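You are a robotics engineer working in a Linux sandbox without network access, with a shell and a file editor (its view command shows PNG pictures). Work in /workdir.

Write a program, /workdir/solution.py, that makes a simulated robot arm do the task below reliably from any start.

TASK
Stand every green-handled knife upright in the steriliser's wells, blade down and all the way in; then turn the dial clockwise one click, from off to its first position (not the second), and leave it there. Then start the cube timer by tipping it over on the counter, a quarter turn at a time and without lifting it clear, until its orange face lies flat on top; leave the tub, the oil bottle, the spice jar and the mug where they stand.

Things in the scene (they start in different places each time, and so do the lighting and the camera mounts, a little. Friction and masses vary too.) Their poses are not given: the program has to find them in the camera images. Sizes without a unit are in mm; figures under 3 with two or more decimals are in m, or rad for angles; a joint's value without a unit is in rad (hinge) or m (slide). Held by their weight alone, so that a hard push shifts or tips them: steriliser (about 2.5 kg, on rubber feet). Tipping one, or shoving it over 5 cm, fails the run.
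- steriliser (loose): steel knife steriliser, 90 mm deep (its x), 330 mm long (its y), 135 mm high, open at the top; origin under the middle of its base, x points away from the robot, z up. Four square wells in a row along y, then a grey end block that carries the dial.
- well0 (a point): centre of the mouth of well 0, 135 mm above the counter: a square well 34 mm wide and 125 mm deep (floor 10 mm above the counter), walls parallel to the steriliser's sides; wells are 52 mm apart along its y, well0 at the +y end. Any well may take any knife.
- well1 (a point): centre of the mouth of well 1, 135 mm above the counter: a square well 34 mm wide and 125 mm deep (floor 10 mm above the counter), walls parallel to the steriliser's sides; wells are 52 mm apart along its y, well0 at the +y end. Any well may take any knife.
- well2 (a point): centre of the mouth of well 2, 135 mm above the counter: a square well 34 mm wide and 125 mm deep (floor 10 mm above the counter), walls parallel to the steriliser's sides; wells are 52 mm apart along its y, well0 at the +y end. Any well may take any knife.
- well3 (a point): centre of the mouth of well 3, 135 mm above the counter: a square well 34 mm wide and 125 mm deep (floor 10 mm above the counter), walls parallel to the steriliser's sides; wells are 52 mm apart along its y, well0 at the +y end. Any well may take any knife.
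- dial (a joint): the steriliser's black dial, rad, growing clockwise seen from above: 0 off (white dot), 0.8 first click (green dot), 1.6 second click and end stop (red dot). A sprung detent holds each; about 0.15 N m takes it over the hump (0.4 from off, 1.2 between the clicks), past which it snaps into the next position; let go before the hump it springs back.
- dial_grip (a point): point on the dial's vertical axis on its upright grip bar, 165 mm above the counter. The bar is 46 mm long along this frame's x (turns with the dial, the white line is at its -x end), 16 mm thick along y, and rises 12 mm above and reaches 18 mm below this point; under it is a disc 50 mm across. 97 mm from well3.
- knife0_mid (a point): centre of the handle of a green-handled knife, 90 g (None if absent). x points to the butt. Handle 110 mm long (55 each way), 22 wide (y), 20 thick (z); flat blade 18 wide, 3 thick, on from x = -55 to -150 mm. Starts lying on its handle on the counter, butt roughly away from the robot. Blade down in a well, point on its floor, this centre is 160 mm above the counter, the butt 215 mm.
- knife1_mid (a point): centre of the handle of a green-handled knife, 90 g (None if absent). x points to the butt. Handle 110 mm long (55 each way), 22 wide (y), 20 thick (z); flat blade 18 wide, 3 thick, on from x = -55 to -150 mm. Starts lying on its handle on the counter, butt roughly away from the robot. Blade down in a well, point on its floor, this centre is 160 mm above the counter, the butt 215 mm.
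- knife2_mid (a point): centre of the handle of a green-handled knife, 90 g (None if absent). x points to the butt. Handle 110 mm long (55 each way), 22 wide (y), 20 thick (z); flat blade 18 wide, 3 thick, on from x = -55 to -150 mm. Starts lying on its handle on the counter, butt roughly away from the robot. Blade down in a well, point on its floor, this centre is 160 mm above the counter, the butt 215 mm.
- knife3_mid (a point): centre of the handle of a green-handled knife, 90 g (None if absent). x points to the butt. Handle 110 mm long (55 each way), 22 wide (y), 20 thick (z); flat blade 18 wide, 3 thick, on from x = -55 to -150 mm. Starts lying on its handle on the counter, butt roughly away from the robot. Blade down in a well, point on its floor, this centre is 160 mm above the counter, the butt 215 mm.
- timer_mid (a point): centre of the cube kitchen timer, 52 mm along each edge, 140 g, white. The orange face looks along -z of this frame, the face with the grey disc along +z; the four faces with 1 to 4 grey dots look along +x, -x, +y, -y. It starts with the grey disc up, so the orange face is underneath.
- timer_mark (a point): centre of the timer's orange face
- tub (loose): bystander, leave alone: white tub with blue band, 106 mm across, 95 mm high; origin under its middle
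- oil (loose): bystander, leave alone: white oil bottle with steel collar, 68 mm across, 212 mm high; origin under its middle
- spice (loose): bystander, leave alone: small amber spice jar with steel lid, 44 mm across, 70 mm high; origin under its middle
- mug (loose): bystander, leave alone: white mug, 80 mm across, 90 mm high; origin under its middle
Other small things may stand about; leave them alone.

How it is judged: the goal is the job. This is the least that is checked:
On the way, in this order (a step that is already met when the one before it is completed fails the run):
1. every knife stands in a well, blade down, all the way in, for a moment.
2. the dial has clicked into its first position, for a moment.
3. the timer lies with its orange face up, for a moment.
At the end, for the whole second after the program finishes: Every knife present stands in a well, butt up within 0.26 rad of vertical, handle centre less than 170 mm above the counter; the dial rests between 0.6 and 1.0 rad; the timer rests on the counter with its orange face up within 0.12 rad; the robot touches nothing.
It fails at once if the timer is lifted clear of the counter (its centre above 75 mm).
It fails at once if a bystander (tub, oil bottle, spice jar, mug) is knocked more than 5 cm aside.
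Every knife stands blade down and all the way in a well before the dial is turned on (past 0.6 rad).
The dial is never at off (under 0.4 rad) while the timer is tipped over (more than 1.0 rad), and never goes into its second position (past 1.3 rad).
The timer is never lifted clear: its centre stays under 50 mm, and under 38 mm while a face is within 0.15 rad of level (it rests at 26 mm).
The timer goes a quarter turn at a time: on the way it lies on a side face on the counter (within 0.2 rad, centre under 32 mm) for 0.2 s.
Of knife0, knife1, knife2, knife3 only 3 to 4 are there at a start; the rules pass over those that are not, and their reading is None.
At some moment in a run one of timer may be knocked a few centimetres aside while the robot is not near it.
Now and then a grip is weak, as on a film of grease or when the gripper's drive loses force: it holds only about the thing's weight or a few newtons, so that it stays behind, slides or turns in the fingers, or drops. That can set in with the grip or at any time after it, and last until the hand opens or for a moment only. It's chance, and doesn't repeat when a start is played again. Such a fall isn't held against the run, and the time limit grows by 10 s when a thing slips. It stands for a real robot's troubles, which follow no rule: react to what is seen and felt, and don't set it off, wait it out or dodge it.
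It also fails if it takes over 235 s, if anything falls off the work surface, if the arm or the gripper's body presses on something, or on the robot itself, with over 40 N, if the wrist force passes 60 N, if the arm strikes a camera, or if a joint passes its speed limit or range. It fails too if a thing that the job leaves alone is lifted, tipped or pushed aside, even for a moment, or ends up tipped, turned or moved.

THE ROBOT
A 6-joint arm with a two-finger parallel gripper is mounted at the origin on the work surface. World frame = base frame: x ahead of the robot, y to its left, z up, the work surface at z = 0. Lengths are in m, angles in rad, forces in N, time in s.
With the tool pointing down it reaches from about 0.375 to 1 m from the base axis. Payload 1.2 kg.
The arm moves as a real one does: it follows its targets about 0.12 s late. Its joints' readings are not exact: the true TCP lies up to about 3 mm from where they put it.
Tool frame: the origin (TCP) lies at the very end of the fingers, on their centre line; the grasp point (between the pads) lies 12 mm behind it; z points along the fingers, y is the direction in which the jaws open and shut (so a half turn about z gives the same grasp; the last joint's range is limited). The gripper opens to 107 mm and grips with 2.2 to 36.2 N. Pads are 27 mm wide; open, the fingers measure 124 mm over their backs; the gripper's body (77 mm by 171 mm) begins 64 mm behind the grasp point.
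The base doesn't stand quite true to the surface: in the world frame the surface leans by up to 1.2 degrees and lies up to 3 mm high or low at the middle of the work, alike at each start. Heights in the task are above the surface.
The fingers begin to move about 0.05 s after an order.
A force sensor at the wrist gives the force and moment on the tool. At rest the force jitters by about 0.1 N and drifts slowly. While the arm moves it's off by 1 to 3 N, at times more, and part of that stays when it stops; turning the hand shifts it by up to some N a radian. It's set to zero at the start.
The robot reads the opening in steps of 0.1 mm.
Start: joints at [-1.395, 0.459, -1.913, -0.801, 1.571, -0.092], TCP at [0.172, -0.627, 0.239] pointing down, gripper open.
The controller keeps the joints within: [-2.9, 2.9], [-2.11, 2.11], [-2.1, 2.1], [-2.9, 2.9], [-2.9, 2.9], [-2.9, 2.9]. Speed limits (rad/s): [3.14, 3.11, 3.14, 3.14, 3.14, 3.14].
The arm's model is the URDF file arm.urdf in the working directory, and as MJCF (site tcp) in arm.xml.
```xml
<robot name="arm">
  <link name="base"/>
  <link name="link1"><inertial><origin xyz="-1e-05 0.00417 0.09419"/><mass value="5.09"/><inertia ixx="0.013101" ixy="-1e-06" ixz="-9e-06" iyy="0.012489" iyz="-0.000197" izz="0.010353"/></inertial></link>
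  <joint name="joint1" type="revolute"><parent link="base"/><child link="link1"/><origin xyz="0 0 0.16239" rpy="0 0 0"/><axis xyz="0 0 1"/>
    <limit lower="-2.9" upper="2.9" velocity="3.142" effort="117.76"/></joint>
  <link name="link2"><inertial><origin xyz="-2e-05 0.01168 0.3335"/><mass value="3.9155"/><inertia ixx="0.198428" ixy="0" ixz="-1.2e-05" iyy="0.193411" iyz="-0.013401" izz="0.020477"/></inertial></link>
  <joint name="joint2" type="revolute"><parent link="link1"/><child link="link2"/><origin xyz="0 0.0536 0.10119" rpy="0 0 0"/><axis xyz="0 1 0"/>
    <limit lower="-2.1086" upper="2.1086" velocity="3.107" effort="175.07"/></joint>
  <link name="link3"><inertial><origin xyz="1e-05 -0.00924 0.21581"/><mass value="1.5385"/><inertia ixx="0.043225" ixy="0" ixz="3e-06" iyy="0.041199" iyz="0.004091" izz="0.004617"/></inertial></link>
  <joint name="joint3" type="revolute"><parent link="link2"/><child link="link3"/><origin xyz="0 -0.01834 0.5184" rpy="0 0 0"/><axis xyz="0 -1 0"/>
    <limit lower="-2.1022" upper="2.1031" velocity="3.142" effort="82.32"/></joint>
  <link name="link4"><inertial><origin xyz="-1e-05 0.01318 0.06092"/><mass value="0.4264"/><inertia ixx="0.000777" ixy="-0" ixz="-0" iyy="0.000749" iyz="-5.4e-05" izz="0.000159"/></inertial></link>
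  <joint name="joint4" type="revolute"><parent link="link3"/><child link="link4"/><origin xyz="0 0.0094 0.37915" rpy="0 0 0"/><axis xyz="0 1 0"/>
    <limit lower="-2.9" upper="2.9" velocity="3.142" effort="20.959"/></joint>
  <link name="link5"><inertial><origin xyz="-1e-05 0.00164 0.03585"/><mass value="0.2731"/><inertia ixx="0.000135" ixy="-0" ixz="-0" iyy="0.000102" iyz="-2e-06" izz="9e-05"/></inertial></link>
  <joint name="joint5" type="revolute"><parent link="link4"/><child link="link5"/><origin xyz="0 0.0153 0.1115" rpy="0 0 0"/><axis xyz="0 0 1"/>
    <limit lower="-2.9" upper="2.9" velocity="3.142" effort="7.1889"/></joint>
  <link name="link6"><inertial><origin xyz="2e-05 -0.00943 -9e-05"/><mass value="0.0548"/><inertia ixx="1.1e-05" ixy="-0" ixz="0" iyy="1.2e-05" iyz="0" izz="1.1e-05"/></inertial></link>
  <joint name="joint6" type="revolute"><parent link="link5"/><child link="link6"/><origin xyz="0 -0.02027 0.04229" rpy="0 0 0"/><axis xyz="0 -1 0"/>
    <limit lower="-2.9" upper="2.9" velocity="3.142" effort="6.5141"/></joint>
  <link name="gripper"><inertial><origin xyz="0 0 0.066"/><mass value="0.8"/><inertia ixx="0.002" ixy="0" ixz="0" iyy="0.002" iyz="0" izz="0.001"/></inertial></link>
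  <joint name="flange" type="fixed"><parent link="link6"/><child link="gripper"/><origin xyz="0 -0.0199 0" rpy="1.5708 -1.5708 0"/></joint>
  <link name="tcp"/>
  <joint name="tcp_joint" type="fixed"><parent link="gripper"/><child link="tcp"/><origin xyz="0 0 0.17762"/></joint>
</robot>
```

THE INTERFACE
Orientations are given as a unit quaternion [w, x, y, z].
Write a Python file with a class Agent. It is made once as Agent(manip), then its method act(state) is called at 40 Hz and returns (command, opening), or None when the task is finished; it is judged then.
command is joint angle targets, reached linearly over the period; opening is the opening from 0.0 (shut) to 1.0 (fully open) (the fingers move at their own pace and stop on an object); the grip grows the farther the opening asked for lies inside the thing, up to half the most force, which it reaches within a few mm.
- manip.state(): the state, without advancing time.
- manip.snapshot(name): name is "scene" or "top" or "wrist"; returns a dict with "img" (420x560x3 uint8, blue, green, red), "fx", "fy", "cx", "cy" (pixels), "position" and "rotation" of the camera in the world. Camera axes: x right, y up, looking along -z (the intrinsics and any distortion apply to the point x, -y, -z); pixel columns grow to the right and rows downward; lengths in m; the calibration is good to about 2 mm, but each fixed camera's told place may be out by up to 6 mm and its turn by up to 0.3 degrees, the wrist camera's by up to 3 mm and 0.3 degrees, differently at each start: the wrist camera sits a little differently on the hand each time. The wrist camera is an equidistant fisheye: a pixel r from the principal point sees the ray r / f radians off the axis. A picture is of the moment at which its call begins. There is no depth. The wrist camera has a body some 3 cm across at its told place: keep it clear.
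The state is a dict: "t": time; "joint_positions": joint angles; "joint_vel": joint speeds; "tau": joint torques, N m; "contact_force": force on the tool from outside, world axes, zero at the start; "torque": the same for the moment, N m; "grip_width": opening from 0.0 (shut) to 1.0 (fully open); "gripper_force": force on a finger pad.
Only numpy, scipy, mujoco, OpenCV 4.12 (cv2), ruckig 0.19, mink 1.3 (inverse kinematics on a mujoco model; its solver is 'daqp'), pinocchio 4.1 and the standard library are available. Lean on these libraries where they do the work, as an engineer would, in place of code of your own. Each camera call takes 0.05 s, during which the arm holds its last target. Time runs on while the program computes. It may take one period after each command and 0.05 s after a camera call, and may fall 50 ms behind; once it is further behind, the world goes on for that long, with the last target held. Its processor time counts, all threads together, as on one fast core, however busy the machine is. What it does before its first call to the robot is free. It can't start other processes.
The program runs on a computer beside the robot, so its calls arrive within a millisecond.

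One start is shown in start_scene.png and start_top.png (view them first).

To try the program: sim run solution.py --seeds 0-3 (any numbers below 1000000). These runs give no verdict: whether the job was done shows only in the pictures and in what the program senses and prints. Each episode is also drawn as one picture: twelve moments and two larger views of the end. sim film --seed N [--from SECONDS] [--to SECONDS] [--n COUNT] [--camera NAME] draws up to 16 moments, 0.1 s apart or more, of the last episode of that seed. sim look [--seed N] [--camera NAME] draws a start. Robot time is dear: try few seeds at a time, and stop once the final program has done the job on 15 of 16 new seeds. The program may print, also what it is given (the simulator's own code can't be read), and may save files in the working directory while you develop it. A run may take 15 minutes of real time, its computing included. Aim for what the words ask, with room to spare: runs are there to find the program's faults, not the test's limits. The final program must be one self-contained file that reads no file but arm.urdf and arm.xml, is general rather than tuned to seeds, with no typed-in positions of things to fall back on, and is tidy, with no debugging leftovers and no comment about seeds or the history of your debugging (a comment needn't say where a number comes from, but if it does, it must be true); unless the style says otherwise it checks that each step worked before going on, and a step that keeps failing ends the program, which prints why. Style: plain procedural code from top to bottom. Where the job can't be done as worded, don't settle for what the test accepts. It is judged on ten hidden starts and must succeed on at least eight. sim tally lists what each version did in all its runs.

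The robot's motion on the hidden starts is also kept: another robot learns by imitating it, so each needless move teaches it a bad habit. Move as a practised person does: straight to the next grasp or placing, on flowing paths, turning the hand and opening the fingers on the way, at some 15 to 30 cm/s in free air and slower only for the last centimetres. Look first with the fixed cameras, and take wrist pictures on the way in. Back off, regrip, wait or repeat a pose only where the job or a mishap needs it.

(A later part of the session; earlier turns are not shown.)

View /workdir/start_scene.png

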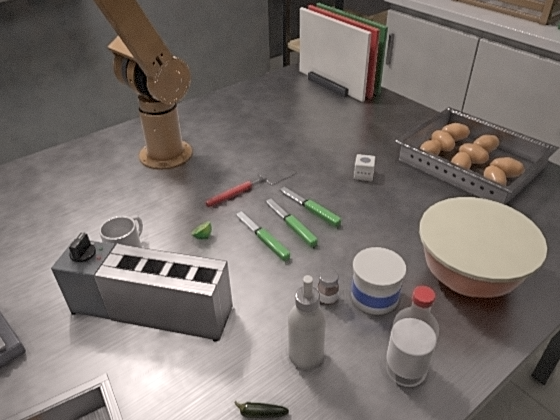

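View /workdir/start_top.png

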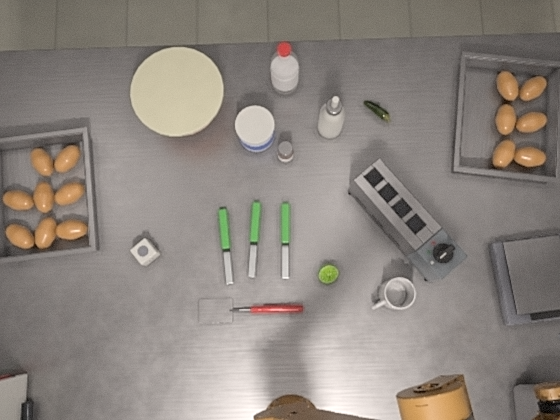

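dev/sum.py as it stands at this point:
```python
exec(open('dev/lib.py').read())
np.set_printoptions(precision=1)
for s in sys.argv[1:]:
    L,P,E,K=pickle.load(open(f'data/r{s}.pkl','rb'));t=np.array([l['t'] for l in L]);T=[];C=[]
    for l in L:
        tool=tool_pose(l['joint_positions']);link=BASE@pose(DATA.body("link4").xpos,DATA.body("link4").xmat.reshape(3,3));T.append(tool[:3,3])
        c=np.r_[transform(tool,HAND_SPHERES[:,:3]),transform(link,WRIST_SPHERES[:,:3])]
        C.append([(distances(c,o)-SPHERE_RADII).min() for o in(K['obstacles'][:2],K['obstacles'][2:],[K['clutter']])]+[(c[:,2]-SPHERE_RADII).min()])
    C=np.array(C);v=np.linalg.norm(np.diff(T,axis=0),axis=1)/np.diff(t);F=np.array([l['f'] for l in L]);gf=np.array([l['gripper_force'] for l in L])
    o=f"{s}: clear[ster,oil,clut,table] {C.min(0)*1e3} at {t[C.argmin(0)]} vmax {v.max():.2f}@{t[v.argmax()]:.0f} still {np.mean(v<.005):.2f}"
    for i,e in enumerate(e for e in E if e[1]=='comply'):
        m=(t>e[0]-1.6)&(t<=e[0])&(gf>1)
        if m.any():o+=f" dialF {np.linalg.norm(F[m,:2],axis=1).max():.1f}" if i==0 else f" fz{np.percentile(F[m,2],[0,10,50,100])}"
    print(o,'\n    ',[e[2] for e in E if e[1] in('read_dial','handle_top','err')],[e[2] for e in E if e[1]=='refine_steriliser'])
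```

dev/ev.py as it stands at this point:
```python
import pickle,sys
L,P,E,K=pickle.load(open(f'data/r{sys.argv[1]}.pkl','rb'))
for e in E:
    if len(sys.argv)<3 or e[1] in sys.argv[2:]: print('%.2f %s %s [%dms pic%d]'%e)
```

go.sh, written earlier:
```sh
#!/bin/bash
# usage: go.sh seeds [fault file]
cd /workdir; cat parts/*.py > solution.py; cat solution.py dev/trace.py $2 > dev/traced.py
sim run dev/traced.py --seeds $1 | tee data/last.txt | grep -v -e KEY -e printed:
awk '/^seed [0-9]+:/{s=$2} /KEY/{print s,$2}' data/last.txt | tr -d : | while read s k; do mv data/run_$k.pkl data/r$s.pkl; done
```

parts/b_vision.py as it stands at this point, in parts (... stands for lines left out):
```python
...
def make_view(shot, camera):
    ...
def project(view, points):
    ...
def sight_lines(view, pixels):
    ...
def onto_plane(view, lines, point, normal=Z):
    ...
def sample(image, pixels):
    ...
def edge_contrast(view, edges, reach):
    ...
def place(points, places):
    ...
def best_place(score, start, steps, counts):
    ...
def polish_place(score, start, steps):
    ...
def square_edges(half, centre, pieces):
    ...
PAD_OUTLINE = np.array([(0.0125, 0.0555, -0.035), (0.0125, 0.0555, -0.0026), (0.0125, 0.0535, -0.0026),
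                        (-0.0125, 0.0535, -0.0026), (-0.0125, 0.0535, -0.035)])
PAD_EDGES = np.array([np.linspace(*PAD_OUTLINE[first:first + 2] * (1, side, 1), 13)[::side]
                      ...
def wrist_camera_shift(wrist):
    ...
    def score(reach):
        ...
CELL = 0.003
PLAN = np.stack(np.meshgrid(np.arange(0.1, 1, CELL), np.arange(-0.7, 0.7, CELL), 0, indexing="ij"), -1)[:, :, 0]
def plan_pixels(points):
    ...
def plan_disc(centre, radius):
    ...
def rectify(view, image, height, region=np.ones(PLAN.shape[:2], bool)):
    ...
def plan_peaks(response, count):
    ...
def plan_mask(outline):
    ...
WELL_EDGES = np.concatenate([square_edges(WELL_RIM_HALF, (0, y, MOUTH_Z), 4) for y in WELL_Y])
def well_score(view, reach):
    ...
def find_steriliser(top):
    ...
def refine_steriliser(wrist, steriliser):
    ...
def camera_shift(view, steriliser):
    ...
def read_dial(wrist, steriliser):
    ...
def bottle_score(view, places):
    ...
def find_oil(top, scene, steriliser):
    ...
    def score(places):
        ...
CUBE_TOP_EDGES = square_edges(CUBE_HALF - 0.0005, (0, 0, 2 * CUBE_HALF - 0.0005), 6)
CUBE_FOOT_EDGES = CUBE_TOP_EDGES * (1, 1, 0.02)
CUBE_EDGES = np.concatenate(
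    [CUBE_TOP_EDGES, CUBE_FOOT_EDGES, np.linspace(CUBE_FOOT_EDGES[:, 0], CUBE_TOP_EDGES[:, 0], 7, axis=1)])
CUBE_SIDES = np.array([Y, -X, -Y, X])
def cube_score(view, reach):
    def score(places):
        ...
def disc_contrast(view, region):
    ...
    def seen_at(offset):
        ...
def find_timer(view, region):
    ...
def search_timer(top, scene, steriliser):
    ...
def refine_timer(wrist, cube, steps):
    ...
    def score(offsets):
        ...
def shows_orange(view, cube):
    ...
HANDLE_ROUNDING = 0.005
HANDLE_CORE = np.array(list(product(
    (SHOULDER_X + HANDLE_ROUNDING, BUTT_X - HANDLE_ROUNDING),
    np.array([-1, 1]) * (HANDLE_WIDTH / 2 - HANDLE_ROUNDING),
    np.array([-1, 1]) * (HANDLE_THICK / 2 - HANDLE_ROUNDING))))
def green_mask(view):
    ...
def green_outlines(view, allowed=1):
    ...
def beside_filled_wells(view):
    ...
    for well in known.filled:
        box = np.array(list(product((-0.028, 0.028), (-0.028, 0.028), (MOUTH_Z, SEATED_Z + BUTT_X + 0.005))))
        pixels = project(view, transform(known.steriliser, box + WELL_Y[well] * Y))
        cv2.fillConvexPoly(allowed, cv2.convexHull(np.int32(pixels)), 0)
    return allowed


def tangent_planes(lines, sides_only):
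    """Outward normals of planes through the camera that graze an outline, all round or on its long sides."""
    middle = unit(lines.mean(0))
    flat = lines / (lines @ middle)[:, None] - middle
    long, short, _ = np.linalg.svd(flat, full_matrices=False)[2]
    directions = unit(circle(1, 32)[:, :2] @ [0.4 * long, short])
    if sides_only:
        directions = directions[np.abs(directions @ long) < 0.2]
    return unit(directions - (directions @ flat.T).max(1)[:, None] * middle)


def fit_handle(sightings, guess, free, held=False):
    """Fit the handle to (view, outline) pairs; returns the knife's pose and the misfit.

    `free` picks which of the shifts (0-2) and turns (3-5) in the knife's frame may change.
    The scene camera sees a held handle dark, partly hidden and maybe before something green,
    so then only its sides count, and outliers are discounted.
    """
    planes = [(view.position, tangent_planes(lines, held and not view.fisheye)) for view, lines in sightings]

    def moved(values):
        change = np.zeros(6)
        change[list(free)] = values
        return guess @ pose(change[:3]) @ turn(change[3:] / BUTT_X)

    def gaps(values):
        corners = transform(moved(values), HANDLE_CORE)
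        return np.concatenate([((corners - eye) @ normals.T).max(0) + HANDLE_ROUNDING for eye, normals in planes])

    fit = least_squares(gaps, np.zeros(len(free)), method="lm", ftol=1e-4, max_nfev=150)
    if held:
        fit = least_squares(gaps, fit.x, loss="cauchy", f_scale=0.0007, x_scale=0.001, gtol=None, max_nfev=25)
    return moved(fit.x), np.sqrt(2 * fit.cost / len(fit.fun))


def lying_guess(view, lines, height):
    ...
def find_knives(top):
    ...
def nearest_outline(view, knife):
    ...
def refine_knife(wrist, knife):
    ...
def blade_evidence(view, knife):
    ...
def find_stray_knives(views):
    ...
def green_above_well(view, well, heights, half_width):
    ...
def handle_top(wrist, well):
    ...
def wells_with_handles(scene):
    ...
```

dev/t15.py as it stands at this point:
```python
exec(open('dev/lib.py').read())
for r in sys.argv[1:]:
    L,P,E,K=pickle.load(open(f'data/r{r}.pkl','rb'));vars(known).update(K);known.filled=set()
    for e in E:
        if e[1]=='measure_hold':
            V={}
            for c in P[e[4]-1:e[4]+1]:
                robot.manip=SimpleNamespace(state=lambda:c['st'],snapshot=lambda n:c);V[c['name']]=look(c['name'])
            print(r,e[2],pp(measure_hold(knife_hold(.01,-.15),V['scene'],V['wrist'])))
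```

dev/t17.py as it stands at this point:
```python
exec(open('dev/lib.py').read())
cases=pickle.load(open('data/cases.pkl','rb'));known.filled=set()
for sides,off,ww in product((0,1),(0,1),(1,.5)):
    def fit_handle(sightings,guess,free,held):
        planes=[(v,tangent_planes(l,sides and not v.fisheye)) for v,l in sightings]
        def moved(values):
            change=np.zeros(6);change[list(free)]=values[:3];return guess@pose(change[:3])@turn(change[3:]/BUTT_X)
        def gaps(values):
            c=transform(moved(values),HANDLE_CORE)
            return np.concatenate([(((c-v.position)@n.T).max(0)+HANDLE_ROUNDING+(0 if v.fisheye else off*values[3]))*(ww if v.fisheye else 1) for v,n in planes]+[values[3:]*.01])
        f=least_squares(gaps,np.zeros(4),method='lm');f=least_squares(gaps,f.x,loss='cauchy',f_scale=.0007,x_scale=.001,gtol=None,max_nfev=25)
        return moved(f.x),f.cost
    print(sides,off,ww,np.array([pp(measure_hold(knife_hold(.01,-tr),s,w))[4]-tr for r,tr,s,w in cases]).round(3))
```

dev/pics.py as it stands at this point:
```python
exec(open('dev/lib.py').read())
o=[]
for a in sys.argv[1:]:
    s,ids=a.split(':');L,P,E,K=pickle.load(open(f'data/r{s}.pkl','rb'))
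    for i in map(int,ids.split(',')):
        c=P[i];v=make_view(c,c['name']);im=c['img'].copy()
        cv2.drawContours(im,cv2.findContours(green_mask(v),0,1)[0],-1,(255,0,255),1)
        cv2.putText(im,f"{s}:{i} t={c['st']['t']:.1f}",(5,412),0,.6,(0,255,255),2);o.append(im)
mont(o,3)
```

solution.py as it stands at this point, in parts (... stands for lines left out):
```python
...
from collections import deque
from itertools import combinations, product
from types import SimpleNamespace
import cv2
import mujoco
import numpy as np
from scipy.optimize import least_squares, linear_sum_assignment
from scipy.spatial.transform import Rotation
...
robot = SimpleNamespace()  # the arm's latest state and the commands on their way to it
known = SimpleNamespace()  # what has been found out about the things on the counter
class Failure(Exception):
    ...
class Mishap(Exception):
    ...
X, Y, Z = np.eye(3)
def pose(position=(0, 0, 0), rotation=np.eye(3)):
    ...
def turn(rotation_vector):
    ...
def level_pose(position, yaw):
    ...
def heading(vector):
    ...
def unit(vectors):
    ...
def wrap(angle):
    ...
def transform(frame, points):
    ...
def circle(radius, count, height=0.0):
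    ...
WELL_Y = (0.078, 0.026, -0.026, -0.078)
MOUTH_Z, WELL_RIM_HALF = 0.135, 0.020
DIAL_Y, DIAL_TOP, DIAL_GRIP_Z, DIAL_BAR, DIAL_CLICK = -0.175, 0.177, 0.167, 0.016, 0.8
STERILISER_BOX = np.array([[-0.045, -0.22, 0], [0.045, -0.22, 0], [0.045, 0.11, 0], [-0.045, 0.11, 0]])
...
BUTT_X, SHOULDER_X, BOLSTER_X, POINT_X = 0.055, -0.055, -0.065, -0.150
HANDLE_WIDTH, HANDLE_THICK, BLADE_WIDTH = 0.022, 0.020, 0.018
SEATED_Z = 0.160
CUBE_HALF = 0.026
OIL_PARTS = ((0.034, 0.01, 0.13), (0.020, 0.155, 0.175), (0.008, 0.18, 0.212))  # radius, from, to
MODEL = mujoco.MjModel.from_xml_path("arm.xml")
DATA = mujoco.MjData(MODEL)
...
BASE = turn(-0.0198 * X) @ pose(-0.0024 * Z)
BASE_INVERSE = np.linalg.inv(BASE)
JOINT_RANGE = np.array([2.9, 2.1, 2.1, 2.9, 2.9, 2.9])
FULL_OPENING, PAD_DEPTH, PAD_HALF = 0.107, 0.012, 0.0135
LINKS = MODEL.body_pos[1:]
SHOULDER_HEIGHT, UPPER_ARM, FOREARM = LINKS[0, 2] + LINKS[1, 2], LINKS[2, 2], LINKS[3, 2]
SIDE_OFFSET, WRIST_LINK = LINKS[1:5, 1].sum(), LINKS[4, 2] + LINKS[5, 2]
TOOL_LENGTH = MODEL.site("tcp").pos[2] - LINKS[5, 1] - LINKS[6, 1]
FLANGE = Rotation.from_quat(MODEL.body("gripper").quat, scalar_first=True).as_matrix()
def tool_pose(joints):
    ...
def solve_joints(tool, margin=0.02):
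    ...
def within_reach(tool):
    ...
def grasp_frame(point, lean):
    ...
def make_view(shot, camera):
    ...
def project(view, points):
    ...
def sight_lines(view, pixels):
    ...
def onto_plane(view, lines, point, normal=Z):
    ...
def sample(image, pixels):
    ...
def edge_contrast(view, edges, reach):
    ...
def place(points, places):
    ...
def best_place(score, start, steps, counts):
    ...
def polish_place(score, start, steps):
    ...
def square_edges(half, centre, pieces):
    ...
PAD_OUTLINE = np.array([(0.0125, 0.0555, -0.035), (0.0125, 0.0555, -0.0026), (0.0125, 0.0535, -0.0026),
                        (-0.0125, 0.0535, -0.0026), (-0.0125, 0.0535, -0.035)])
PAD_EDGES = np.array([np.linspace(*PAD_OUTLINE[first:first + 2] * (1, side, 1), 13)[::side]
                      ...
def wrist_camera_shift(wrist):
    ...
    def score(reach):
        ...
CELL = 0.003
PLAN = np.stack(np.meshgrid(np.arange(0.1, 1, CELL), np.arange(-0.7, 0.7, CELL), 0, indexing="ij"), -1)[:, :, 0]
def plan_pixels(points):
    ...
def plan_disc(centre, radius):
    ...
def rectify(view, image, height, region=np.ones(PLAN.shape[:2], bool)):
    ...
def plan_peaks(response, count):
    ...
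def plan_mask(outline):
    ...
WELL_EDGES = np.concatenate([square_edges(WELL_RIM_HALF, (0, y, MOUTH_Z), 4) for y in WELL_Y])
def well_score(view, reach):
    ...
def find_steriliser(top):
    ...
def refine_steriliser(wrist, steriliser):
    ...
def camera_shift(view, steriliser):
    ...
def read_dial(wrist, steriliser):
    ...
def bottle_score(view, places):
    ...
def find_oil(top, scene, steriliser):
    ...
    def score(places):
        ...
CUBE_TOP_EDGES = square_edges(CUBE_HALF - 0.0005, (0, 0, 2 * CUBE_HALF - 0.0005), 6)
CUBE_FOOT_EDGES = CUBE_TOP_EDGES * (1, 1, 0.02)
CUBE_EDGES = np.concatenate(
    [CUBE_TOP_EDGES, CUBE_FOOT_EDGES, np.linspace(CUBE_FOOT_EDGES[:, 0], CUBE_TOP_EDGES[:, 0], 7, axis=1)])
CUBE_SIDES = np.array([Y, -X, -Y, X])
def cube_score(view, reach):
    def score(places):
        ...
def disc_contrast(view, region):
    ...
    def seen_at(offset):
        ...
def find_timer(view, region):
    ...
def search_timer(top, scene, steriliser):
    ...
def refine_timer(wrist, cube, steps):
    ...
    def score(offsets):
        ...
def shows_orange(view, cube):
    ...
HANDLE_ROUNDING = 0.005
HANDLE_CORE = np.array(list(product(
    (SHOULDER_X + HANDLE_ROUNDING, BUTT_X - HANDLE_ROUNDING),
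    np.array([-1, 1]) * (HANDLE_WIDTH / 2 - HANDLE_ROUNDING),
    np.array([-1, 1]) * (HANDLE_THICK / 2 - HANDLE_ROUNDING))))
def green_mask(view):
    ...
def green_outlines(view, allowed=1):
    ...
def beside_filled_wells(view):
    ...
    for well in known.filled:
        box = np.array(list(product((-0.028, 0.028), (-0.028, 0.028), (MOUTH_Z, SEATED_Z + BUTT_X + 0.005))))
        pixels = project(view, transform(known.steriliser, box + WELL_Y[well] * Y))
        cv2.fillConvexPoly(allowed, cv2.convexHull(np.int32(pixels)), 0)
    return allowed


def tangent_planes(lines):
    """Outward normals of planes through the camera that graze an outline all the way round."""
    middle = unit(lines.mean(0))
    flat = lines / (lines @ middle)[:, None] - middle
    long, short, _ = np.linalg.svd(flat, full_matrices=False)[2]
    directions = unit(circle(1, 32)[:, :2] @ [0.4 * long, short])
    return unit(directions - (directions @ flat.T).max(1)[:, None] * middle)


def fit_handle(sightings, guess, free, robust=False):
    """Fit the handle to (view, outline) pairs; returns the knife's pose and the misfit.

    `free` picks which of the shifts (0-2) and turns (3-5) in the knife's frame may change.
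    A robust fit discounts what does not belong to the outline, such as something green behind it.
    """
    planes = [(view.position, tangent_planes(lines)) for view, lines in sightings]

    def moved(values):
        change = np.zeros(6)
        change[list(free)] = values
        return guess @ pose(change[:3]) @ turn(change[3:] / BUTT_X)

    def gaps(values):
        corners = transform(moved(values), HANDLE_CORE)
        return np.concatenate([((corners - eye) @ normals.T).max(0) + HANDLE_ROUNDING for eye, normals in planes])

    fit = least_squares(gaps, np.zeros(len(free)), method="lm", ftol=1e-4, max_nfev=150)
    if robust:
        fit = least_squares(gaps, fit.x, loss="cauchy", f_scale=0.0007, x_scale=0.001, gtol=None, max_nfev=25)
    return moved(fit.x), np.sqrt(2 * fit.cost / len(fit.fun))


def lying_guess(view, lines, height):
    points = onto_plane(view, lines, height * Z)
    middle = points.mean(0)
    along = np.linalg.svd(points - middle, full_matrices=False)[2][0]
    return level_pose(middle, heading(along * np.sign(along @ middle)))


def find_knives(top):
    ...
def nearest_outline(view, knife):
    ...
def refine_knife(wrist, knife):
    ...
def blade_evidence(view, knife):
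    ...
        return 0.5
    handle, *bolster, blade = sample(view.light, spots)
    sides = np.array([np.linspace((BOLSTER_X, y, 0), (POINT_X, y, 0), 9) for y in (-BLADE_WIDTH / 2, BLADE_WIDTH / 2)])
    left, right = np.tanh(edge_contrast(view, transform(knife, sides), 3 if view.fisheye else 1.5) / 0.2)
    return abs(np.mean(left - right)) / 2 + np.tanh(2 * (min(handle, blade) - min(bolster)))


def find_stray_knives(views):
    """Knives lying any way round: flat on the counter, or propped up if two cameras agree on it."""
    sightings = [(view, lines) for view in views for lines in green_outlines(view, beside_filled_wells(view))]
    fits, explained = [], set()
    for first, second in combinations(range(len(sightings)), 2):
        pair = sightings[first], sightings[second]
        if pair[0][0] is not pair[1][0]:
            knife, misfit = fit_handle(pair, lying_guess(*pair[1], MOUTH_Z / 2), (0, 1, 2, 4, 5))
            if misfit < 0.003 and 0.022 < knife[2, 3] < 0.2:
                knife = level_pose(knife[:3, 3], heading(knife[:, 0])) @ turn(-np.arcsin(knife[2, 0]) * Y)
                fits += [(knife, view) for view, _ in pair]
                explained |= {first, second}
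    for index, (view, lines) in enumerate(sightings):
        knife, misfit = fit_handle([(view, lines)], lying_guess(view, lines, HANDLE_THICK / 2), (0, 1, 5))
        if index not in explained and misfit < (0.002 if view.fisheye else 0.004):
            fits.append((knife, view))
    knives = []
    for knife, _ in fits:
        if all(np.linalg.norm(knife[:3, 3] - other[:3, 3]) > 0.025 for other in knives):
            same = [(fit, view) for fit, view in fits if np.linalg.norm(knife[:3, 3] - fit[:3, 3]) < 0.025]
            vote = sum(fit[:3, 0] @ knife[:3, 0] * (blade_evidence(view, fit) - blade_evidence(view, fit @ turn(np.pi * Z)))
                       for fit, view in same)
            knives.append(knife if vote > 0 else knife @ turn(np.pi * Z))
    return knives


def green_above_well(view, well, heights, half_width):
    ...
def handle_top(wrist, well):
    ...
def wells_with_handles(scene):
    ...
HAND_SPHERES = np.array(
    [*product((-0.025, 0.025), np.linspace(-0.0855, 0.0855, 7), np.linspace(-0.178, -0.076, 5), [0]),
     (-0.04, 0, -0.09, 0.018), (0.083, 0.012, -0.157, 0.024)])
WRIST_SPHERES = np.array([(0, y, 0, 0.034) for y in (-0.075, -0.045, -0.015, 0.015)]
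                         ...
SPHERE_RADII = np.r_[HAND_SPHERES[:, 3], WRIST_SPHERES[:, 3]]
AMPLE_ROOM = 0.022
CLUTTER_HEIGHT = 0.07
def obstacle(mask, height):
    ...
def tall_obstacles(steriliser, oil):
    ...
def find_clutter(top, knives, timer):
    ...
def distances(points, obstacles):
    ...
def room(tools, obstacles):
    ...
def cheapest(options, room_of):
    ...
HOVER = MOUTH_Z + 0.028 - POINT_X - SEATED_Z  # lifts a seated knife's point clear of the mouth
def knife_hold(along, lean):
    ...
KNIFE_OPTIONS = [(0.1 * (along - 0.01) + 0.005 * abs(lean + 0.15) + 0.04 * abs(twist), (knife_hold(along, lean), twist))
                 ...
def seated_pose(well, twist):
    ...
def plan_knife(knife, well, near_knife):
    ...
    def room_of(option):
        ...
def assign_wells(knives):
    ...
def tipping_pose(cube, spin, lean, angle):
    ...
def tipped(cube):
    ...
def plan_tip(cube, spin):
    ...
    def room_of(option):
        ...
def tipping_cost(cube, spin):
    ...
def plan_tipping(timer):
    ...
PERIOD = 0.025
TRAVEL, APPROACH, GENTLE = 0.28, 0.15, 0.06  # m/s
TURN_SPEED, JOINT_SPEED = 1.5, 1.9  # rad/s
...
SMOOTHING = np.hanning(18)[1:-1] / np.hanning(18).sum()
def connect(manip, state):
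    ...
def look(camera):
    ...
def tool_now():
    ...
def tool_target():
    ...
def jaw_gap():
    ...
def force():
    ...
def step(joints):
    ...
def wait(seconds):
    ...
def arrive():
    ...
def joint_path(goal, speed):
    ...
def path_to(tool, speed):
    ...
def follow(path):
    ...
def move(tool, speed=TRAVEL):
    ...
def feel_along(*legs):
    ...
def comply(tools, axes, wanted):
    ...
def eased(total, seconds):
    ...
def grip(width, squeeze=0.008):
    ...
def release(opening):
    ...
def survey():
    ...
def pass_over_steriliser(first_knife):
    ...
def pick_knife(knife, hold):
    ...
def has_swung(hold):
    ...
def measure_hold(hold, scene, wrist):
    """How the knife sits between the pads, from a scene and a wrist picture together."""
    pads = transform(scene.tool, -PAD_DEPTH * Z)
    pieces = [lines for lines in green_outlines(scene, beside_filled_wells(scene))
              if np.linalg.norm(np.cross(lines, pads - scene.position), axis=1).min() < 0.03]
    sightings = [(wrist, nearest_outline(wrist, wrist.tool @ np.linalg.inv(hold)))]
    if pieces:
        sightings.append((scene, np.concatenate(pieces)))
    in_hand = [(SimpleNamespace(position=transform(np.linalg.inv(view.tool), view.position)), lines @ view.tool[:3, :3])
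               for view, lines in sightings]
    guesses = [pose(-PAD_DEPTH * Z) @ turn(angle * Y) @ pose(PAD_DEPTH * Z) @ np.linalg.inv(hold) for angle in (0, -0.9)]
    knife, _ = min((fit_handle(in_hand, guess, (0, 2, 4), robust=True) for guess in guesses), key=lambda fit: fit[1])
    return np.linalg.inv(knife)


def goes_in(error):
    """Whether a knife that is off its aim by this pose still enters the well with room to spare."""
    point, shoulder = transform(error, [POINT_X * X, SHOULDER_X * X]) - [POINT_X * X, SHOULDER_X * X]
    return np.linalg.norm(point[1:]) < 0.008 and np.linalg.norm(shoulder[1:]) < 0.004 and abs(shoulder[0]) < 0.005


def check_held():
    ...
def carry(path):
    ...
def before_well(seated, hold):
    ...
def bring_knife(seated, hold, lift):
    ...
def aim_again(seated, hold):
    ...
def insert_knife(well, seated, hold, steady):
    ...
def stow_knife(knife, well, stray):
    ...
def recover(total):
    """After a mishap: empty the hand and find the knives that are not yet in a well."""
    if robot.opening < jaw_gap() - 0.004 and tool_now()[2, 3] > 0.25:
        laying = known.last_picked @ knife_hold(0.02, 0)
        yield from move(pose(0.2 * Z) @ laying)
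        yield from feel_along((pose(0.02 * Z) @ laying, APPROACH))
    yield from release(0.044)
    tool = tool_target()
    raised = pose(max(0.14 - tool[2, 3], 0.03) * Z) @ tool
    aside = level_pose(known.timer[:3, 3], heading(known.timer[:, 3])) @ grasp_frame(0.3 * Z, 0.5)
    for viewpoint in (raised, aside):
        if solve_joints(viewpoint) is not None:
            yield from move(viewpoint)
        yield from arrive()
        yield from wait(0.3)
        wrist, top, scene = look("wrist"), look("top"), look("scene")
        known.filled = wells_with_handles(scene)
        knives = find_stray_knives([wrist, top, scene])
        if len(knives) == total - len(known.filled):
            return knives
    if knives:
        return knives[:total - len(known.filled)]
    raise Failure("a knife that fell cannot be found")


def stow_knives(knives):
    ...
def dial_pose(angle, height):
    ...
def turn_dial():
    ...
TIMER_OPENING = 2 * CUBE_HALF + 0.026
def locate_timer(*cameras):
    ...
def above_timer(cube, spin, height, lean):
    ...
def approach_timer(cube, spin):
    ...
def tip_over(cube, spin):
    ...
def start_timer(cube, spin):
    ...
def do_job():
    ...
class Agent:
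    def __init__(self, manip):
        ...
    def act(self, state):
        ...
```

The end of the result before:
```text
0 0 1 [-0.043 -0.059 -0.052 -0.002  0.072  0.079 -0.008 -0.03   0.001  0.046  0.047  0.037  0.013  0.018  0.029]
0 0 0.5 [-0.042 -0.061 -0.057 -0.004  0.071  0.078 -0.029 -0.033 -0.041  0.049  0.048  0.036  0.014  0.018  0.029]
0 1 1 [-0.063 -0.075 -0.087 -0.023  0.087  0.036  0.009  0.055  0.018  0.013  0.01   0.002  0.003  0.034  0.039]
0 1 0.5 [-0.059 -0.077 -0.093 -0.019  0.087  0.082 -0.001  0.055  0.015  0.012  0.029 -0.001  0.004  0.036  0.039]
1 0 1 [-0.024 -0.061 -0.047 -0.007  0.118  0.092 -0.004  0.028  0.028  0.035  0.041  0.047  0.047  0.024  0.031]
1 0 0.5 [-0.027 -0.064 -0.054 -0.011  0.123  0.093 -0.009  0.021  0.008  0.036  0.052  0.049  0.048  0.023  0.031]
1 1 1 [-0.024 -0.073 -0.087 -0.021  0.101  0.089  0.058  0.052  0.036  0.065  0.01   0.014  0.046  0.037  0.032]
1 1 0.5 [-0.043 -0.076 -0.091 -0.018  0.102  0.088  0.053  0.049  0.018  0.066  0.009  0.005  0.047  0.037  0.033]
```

```bash
cd /workdir; python - <<'E'
exec(open('dev/ed.py').read())
sub('b','''def tangent_planes(lines, sides_only):
    """Outward normals of planes through the camera that graze an outline, all round or on its long sides."""''','''def tangent_planes(lines):
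    """Outward normals of planes through the camera that graze an outline all the way round."""''')
sub('b','''    if sides_only:
        directions = directions[np.abs(directions @ long) < 0.2]
''','')
sub('b',', held=False','')
sub('b','''    The scene camera sees a held handle dark, partly hidden and maybe before something green,
    so then only its sides count, and outliers are discounted.
''','')
sub('b','tangent_planes(lines, held and not view.fisheye))','tangent_planes(lines))')
span('b','    if held:','def lying_guess','''    return moved(fit.x), np.sqrt(np.mean(fit.fun ** 2))


def align_with_edges(view, knife):
    """Swing and shift a knife in the plane of its x and z until its long edges lie on the picture's."""
    side = np.sign(np.prod((view.position - knife[:3, 3]) @ knife[:3, 1:3]))
    corner = np.array([0, HANDLE_WIDTH / 2 - 0.001, side * (0.001 - HANDLE_THICK / 2)])
    stretches = ((0.03, 0.05, corner), (-0.05, -0.02, corner),
                 (-0.105, -0.07, BLADE_WIDTH / 2 * Y), (-0.147, -0.11, BLADE_WIDTH / 2 * Y))
    edges = np.array([np.linspace(start * X, end * X, 6) + sign * offset
                      for start, end, offset in stretches for sign in (-1, 1)])
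    poses = [knife @ pose(shift * Z) @ turn(swing * Y)
             for shift, swing in product(np.arange(-7, 8) * 0.001, np.arange(-15, 16) * 0.01)]
    steps = np.tanh(edge_contrast(view, np.array([transform(option, edges) for option in poses]), 1) / 0.25)
    return poses[np.abs(steps.mean(2)).sum(1).argmax()]


''')
span('e','    in_hand = [','def goes_in','''    in_hand = [(SimpleNamespace(position=transform(np.linalg.inv(view.tool), view.position)), lines @ view.tool[:3, :3])
               for view, lines in sightings]
    guesses = [pose(-PAD_DEPTH * Z) @ turn(angle * Y) @ pose(PAD_DEPTH * Z) @ np.linalg.inv(hold) for angle in (0, -0.9)]
    knife, _ = min((fit_handle(in_hand, guess, (0, 2, 4)) for guess in guesses), key=lambda fit: fit[1])
    return np.linalg.inv(align_with_edges(scene, scene.tool @ knife)) @ scene.tool


''')
E
cat > dev/t17.py <<'E'
exec(open('dev/lib.py').read())
cases=pickle.load(open('data/cases.pkl','rb'));known.filled=set()
for r,tr,s,w in cases:
    h=knife_hold(.01,-tr);t=time.time();m=measure_hold(h,s,w);print(r,round(pp(m)[4]-tr,3),((transform(h@np.linalg.inv(m),[POINT_X*X,SHOULDER_X*X])-[POINT_X*X,SHOULDER_X*X])*1e3).round(1).ravel()[[2,5,3]],round(time.time()-t,3))
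E
python dev/t17.py; python dev/t15.py C
```

```text
E -0.013 [-1.5 -2.7  2.3] 0.035
E 0.009 [-3.5 -2.6  0.7] 0.017
E -0.021 [ 0.2 -1.9  0.1] 0.018
F -0.002 [-0.6 -0.8  1.1] 0.017
F 0.011 [-1.1 -0.   1.2] 0.017
F -0.004 [ 0.2 -0.2  1.7] 0.017
1 -0.004 [-4.8 -5.2  0.8] 0.016
1 -0.014 [-2.9 -4.3  0.3] 0.018
1 -0.051 [ 1.5 -3.3  0.4] 0.018
3 -0.023 [3.4 1.2 0.3] 0.017
3 -0.025 [ 3.8  1.5 -1.4] 0.017
3 -0.031 [ 2.7 -0.3  0.7] 0.018
5 0.005 [-3.  -2.5  1.4] 0.018
5 0.026 [-4.1 -1.6  0.8] 0.017
5 0.026 [-2.5 -0.1 -0.1] 0.018
C [ 0.0168 -0.     -0.0015  3.1416  0.1835] [ 0.0156  0.      0.002  -3.1416  0.2119]
C [ 0.0168  0.     -0.0015 -3.1416  0.1857] [0.016  0.     0.0013 3.1416 0.2245]
C [ 0.0172  0.      0.     -3.1416  0.2553] [ 0.0166  0.      0.0014 -3.1416  0.2781]
C [ 0.017   0.      0.0001 -3.1416  0.255 ] [0.0168 0.     0.0011 3.1416 0.2845]
```

```bash
cd /workdir; python - <<'E'
exec(open('dev/ed.py').read())
sub('e','''    return np.linalg.inv(align_with_edges(scene, scene.tool @ knife)) @ scene.tool
''','''    # The scene camera best tells where the point is, the wrist camera where the handle is.
    aligned = np.linalg.inv(scene.tool @ knife) @ align_with_edges(scene, scene.tool @ knife)
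    point = transform(aligned, POINT_X * X)
    knife, _ = fit_handle(in_hand[:1], knife @ turn(np.arctan2(point[2], -point[0]) * Y), (0, 2))
    return np.linalg.inv(knife)
''')
E
python dev/t17.py; dev/go.sh 4,6,7,8 ; python dev/sum.py 4 6 7 8
```

```text
E 0.0 [0.5 0.5 0.1] 0.022
E 0.029 [-5.4 -2.6 -0. ] 0.019
E 0.012 [-1.2 -0.  -0.3] 0.02
F -0.002 [ 0.9  0.7 -0.5] 0.019
F -0.016 [ 2.6  1.1 -0.4] 0.018
F -0.024 [ 4.8  2.4 -0.2] 0.018
1 0.009 [-2.  -1.1 -0.3] 0.018
1 -0.0 [-0.4 -0.4  0.1] 0.019
1 -0.031 [4.9 1.9 0.4] 0.023
3 -0.03 [5.1 2.3 0.5] 0.019
3 -0.025 [4.3 2.  0.5] 0.021
3 -0.031 [5.5 2.5 1. ] 0.019
5 0.005 [-2.6 -2.1  0.9] 0.018
5 0.013 [-3.8 -2.6  0.7] 0.018
5 0.006 [-2.6 -2.1  0.5] 0.018
seed 4: ran (51.03 s, 0.45 s of it while the program computed)
  peaks (forces smoothed over 0.04 s; joint_speed as a share of its limit): {'wrist_N': 7.05, 'joint_speed': 0.6}
    the knife slipped out of the hand; looking again
    the knife slipped out of the hand; looking again
    done: 3 knives in the wells, dial at its first click, timer orange face up
seed 6: ran (48.18 s, 0.51 s of it while the program computed)
  peaks (forces smoothed over 0.04 s; joint_speed as a share of its limit): {'wrist_N': 21.24, 'joint_speed': 0.6}
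    the knife moved in the hand or met the rim; aiming again
    the timer fell back; tipping it again
    done: 3 knives in the wells, dial at its first click, timer orange face up
seed 7: ran (48.93 s, 0.61 s of it while the program computed)
  peaks (forces smoothed over 0.04 s; joint_speed as a share of its limit): {'wrist_N': 6.2, 'joint_speed': 0.6}
    the timer fell back; tipping it again
    stopped: the timer is never where it was last seen
seed 8: ran (60.78 s, 1.3 s of it while the program computed)
  peaks (forces smoothed over 0.04 s; joint_speed as a share of its limit): {'wrist_N': 6.05, 'joint_speed': 0.6}
    the timer fell back; tipping it again
    stopped: the timer is never where it was last seen
seed 4 drawn, picture: /workdir/pics/film_35_4.png
seed 6 drawn, picture: /workdir/pics/film_35_6.png
seed 7 drawn, picture: /workdir/pics/film_35_7.png
seed 8 drawn, picture: /workdir/pics/film_35_8.png
4 run
4: clear[ster,oil,clut,table] [26.4 29.  59.4 29.8] at [10.1 10.2 45.6 44.9] vmax 0.31@2 still 0.13 dialF 5.4 fz[0.3 1.4 2.8 7.1] fz[1.1 1.8 3.1 6.6] 
     ['0.2140', '0.2140', '0.2140', '0.6600'] ['[ 0.607  -0.2789  0.0007 -1.1247  0.    ]']
6: clear[ster,oil,clut,table] [35.6 75.2  0.  28.4] at [10.6  6.1 37.  37.1] vmax 0.31@2 still 0.11 dialF 5.0 fz[-2.7 -1.1  1.1  5. ] fz[-0.9 -0.4  2.2  7. ] 
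     ['0.2140', '0.2140', '-16.8/-7.9/-3.3', '-11.3/-4.8/-4.2', '-4.1/-1.8/0.7', '0.2140', '0.7000'] ['[ 0.5808 -0.2818  0.0013 -1.0534  0.    ]']
7: clear[ster,oil,clut,table] [36.2 32.3 20.2 25.9] at [17.6  6.  13.5 37.7] vmax 0.31@2 still 0.11 dialF 4.9 fz[-0.6  1.4  4.5  6.3] 
     ['0.2140', '0.2140', '0.2140', '0.7800'] ['[ 0.5871 -0.2612  0.0015 -1.0909  0.    ]']
8: clear[ster,oil,clut,table] [28.  28.5 31.4 40.1] at [10.1  6.1 45.9 45.6] vmax 0.31@2 still 0.11 dialF 4.2 fz[-1.   1.4  3.1  6.3] 
     ['0.2140', '2.1/1.1/1.0', '0.2160', '0.2140', '0.2140', '0.7400'] ['[ 0.5658 -0.2497  0.0004 -0.9565  0.    ]']
```

```bash
cd /workdir; for s in 6 7 8; do cp data/r$s.pkl data/rG$s.pkl; python dev/ev.py $s | sed -n '/read_dial/,$p' | head -22; echo; done; python dev/ev.py 4 | grep -v -e survey | sed -n '4,40p'; python - <<'E'
import pickle,os
a=''
for s in(6,7,8):
    L,P,E,K=pickle.load(open(f'data/r{s}.pkl','rb'));i=[e[4] for e in E if e[1]=='tip_over'][0];a+=f' {s}:{i},{i+1},{i+2}'
L,P,E,K=pickle.load(open(f'data/r4.pkl','rb'));a+=' 4:'+','.join([str(e[4]-2) for e in E if e[1]=='find_stray_knives'][:2]+[str(e[4]) for e in E if e[1]=='read_dial'])
os.system('python dev/pics.py'+a)
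E
```

View /workdir/data/m.png

```text
32.37 read_dial 0.7000 [0ms pic25]
32.37 find_timer [0.4924 0.4028 0.     0.7495 0.    ] [42ms pic26]
32.37 plan_tipping ([ 0.4924  0.4028  0.     -0.8213  0.    ], 3.1416) [148ms pic26]
36.02 find_timer [0.4979 0.4064 0.     0.7178 0.    ] [28ms pic27]
37.07 feel_along False [0ms pic27]
37.07 tip_over None [0ms pic27]
37.27 find_timer [0.4984 0.4064 0.     0.7155 0.    ] [32ms pic28]
37.84 plan_tipping ([ 0.4984  0.4064  0.     -0.8553  0.    ], 3.1416) [154ms pic28]
38.61 find_timer [0.4979 0.4054 0.     0.7072 0.    ] [32ms pic29]
39.78 feel_along True [0ms pic29]
40.06 grip True [0ms pic29]
41.86 comply None [0ms pic29]
41.96 tip_over None [0ms pic29]
42.88 find_timer None [19ms pic30]
42.88 refine_timer [ 0.5353  0.3616  0.     -0.8635  0.    ] [4ms pic30]
43.46 feel_along True [0ms pic30]
43.73 grip True [0ms pic30]
45.73 comply None [0ms pic30]
45.83 tip_over None [0ms pic30]
46.73 shows_orange True [0ms pic31]

30.16 read_dial 0.7800 [0ms pic20]
30.16 find_timer [ 0.369   0.3782  0.     -0.5533  0.    ] [28ms pic21]
30.16 plan_tipping ([0.369  0.3782 0.     2.5883 0.    ], 0) [87ms pic21]
33.59 find_timer [ 0.3724  0.3817  0.     -0.5372  0.    ] [34ms pic22]
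34.74 feel_along True [0ms pic22]
35.02 grip True [0ms pic22]
37.44 comply None [0ms pic22]
37.54 tip_over None [0ms pic22]
38.69 find_timer [ 0.3879  0.3725  0.     -0.5178  0.    ] [32ms pic23]
39.27 plan_tipping ([0.3879 0.3725 0.     2.6238 0.    ], 0) [88ms pic23]
39.99 find_timer None [18ms pic24]
40.74 find_timer None [20ms pic25]
40.74 find_timer None [19ms pic26]
40.74 find_timer [ 0.3101  0.3683  0.     -0.13    0.    ] [36ms pic27]
40.74 plan_tipping ([0.3101 0.3683 0.     3.0116 0.    ], 0) [83ms pic27]
41.73 find_timer None [20ms pic28]
42.48 find_timer None [19ms pic29]
42.48 find_timer None [20ms pic30]
42.48 find_timer None [21ms pic31]
42.48 plan_tipping ([0.3101 0.3683 0.     3.0116 0.    ], 0) [98ms pic31]
43.23 find_timer None [20ms pic32]
43.98 find_timer None [20ms pic33]

37.95 read_dial 0.7400 [0ms pic26]
37.95 find_timer [ 0.444   0.3871  0.     -0.631   0.    ] [32ms pic27]
37.95 plan_tipping ([0.444  0.3871 0.     2.5106 0.    ], 0) [87ms pic27]
41.41 find_timer [ 0.444   0.3874  0.     -0.6695  0.    ] [28ms pic28]
42.56 feel_along True [0ms pic28]
42.83 grip True [0ms pic28]
45.26 comply None [0ms pic28]
45.36 tip_over None [0ms pic28]
46.38 find_timer [ 0.4943  0.4411  0.     -0.4068  0.    ] [28ms pic29]
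46.96 plan_tipping ([ 0.4943  0.4411  0.     -1.9775  0.    ], 0) [161ms pic29]
49.82 find_timer None [19ms pic30]
50.57 find_timer None [20ms pic31]
50.57 find_timer None [23ms pic32]
50.57 find_timer None [21ms pic33]
50.57 plan_tipping ([ 0.4943  0.4411  0.     -1.9775  0.    ], 0) [175ms pic33]
51.40 find_timer None [20ms pic34]
52.15 find_timer None [23ms pic35]
52.15 find_timer None [19ms pic36]
52.15 find_timer [ 0.4198  0.4892  0.     -0.631   0.    ] [28ms pic37]
52.15 plan_tipping ([0.4198 0.4892 0.     2.5106 0.    ], 0) [167ms pic37]
54.77 find_timer None [20ms pic38]
55.52 find_timer None [20ms pic39]

0.00 assign_wells (([ 0.5455 -0.0016  0.01   -0.0146  0.    ], 0), ([ 0.5371  0.1665  0.01   -0.05    0.    ], 1), ([0.5637 0.2486 0.01   0.0238 0.    ], 2)) [37ms pic2]
3.65 refine_steriliser [ 0.607  -0.2789  0.0007 -1.1247  0.    ] [8ms pic3]
4.90 refine_knife [ 0.5514 -0.0055  0.01   -0.006   0.    ] [3ms pic4]
5.90 feel_along True [0ms pic4]
6.15 grip True [0ms pic4]
6.15 handle_ends [147. 348.] [0ms pic5]
6.97 handle_ends [147. 347.] [2ms pic6]
8.10 handle_ends [146. 348.] [0ms pic7]
10.00 feel_along True [0ms pic7]
10.00 handle_top 0.2140 [4ms pic8]
10.55 stow_knife None [0ms pic8]
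12.25 refine_knife [ 0.5428  0.1631  0.01   -0.0432  0.    ] [2ms pic9]
13.25 feel_along True [0ms pic9]
13.50 grip True [0ms pic9]
13.50 handle_ends [147. 353.] [0ms pic10]
14.95 wells_with_handles {0} [4ms pic13]
14.95 find_stray_knives ([0.5694 0.2453 0.01   0.0364 0.    ], [ 0.5426  0.1613  0.01   -0.0494  0.    ]) [79ms pic13]
14.95 assign_wells (([ 0.5426  0.1613  0.01   -0.0494  0.    ], 1), ([0.5694 0.2453 0.01   0.0364 0.    ], 2)) [4ms pic13]
15.68 refine_knife [ 0.5429  0.1617  0.01   -0.0494  0.    ] [4ms pic14]
16.68 feel_along True [0ms pic14]
16.93 grip True [0ms pic14]
16.93 handle_ends [147. 353.] [0ms pic15]
17.93 handle_ends [147. 352.] [0ms pic16]
19.25 handle_ends [147. 353.] [4ms pic17]
21.15 feel_along True [0ms pic17]
21.15 handle_top 0.2140 [4ms pic18]
21.70 stow_knife None [0ms pic18]
23.73 refine_knife [0.5699 0.2458 0.01   0.0363 0.    ] [4ms pic19]
24.73 feel_along True [0ms pic19]
24.98 grip True [0ms pic19]
24.98 handle_ends [148. 353.] [4ms pic20]
26.45 wells_with_handles {0, 1} [8ms pic23]
26.45 find_stray_knives ([0.5702 0.2436 0.01   0.0294 0.    ]) [32ms pic23]
26.45 assign_wells (([0.5702 0.2436 0.01   0.0294 0.    ], 2)) [0ms pic23]
27.18 refine_knife [0.5701 0.2439 0.01   0.0307 0.    ] [4ms pic24]
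28.18 feel_along True [0ms pic24]
28.43 grip True [0ms pic24]
```

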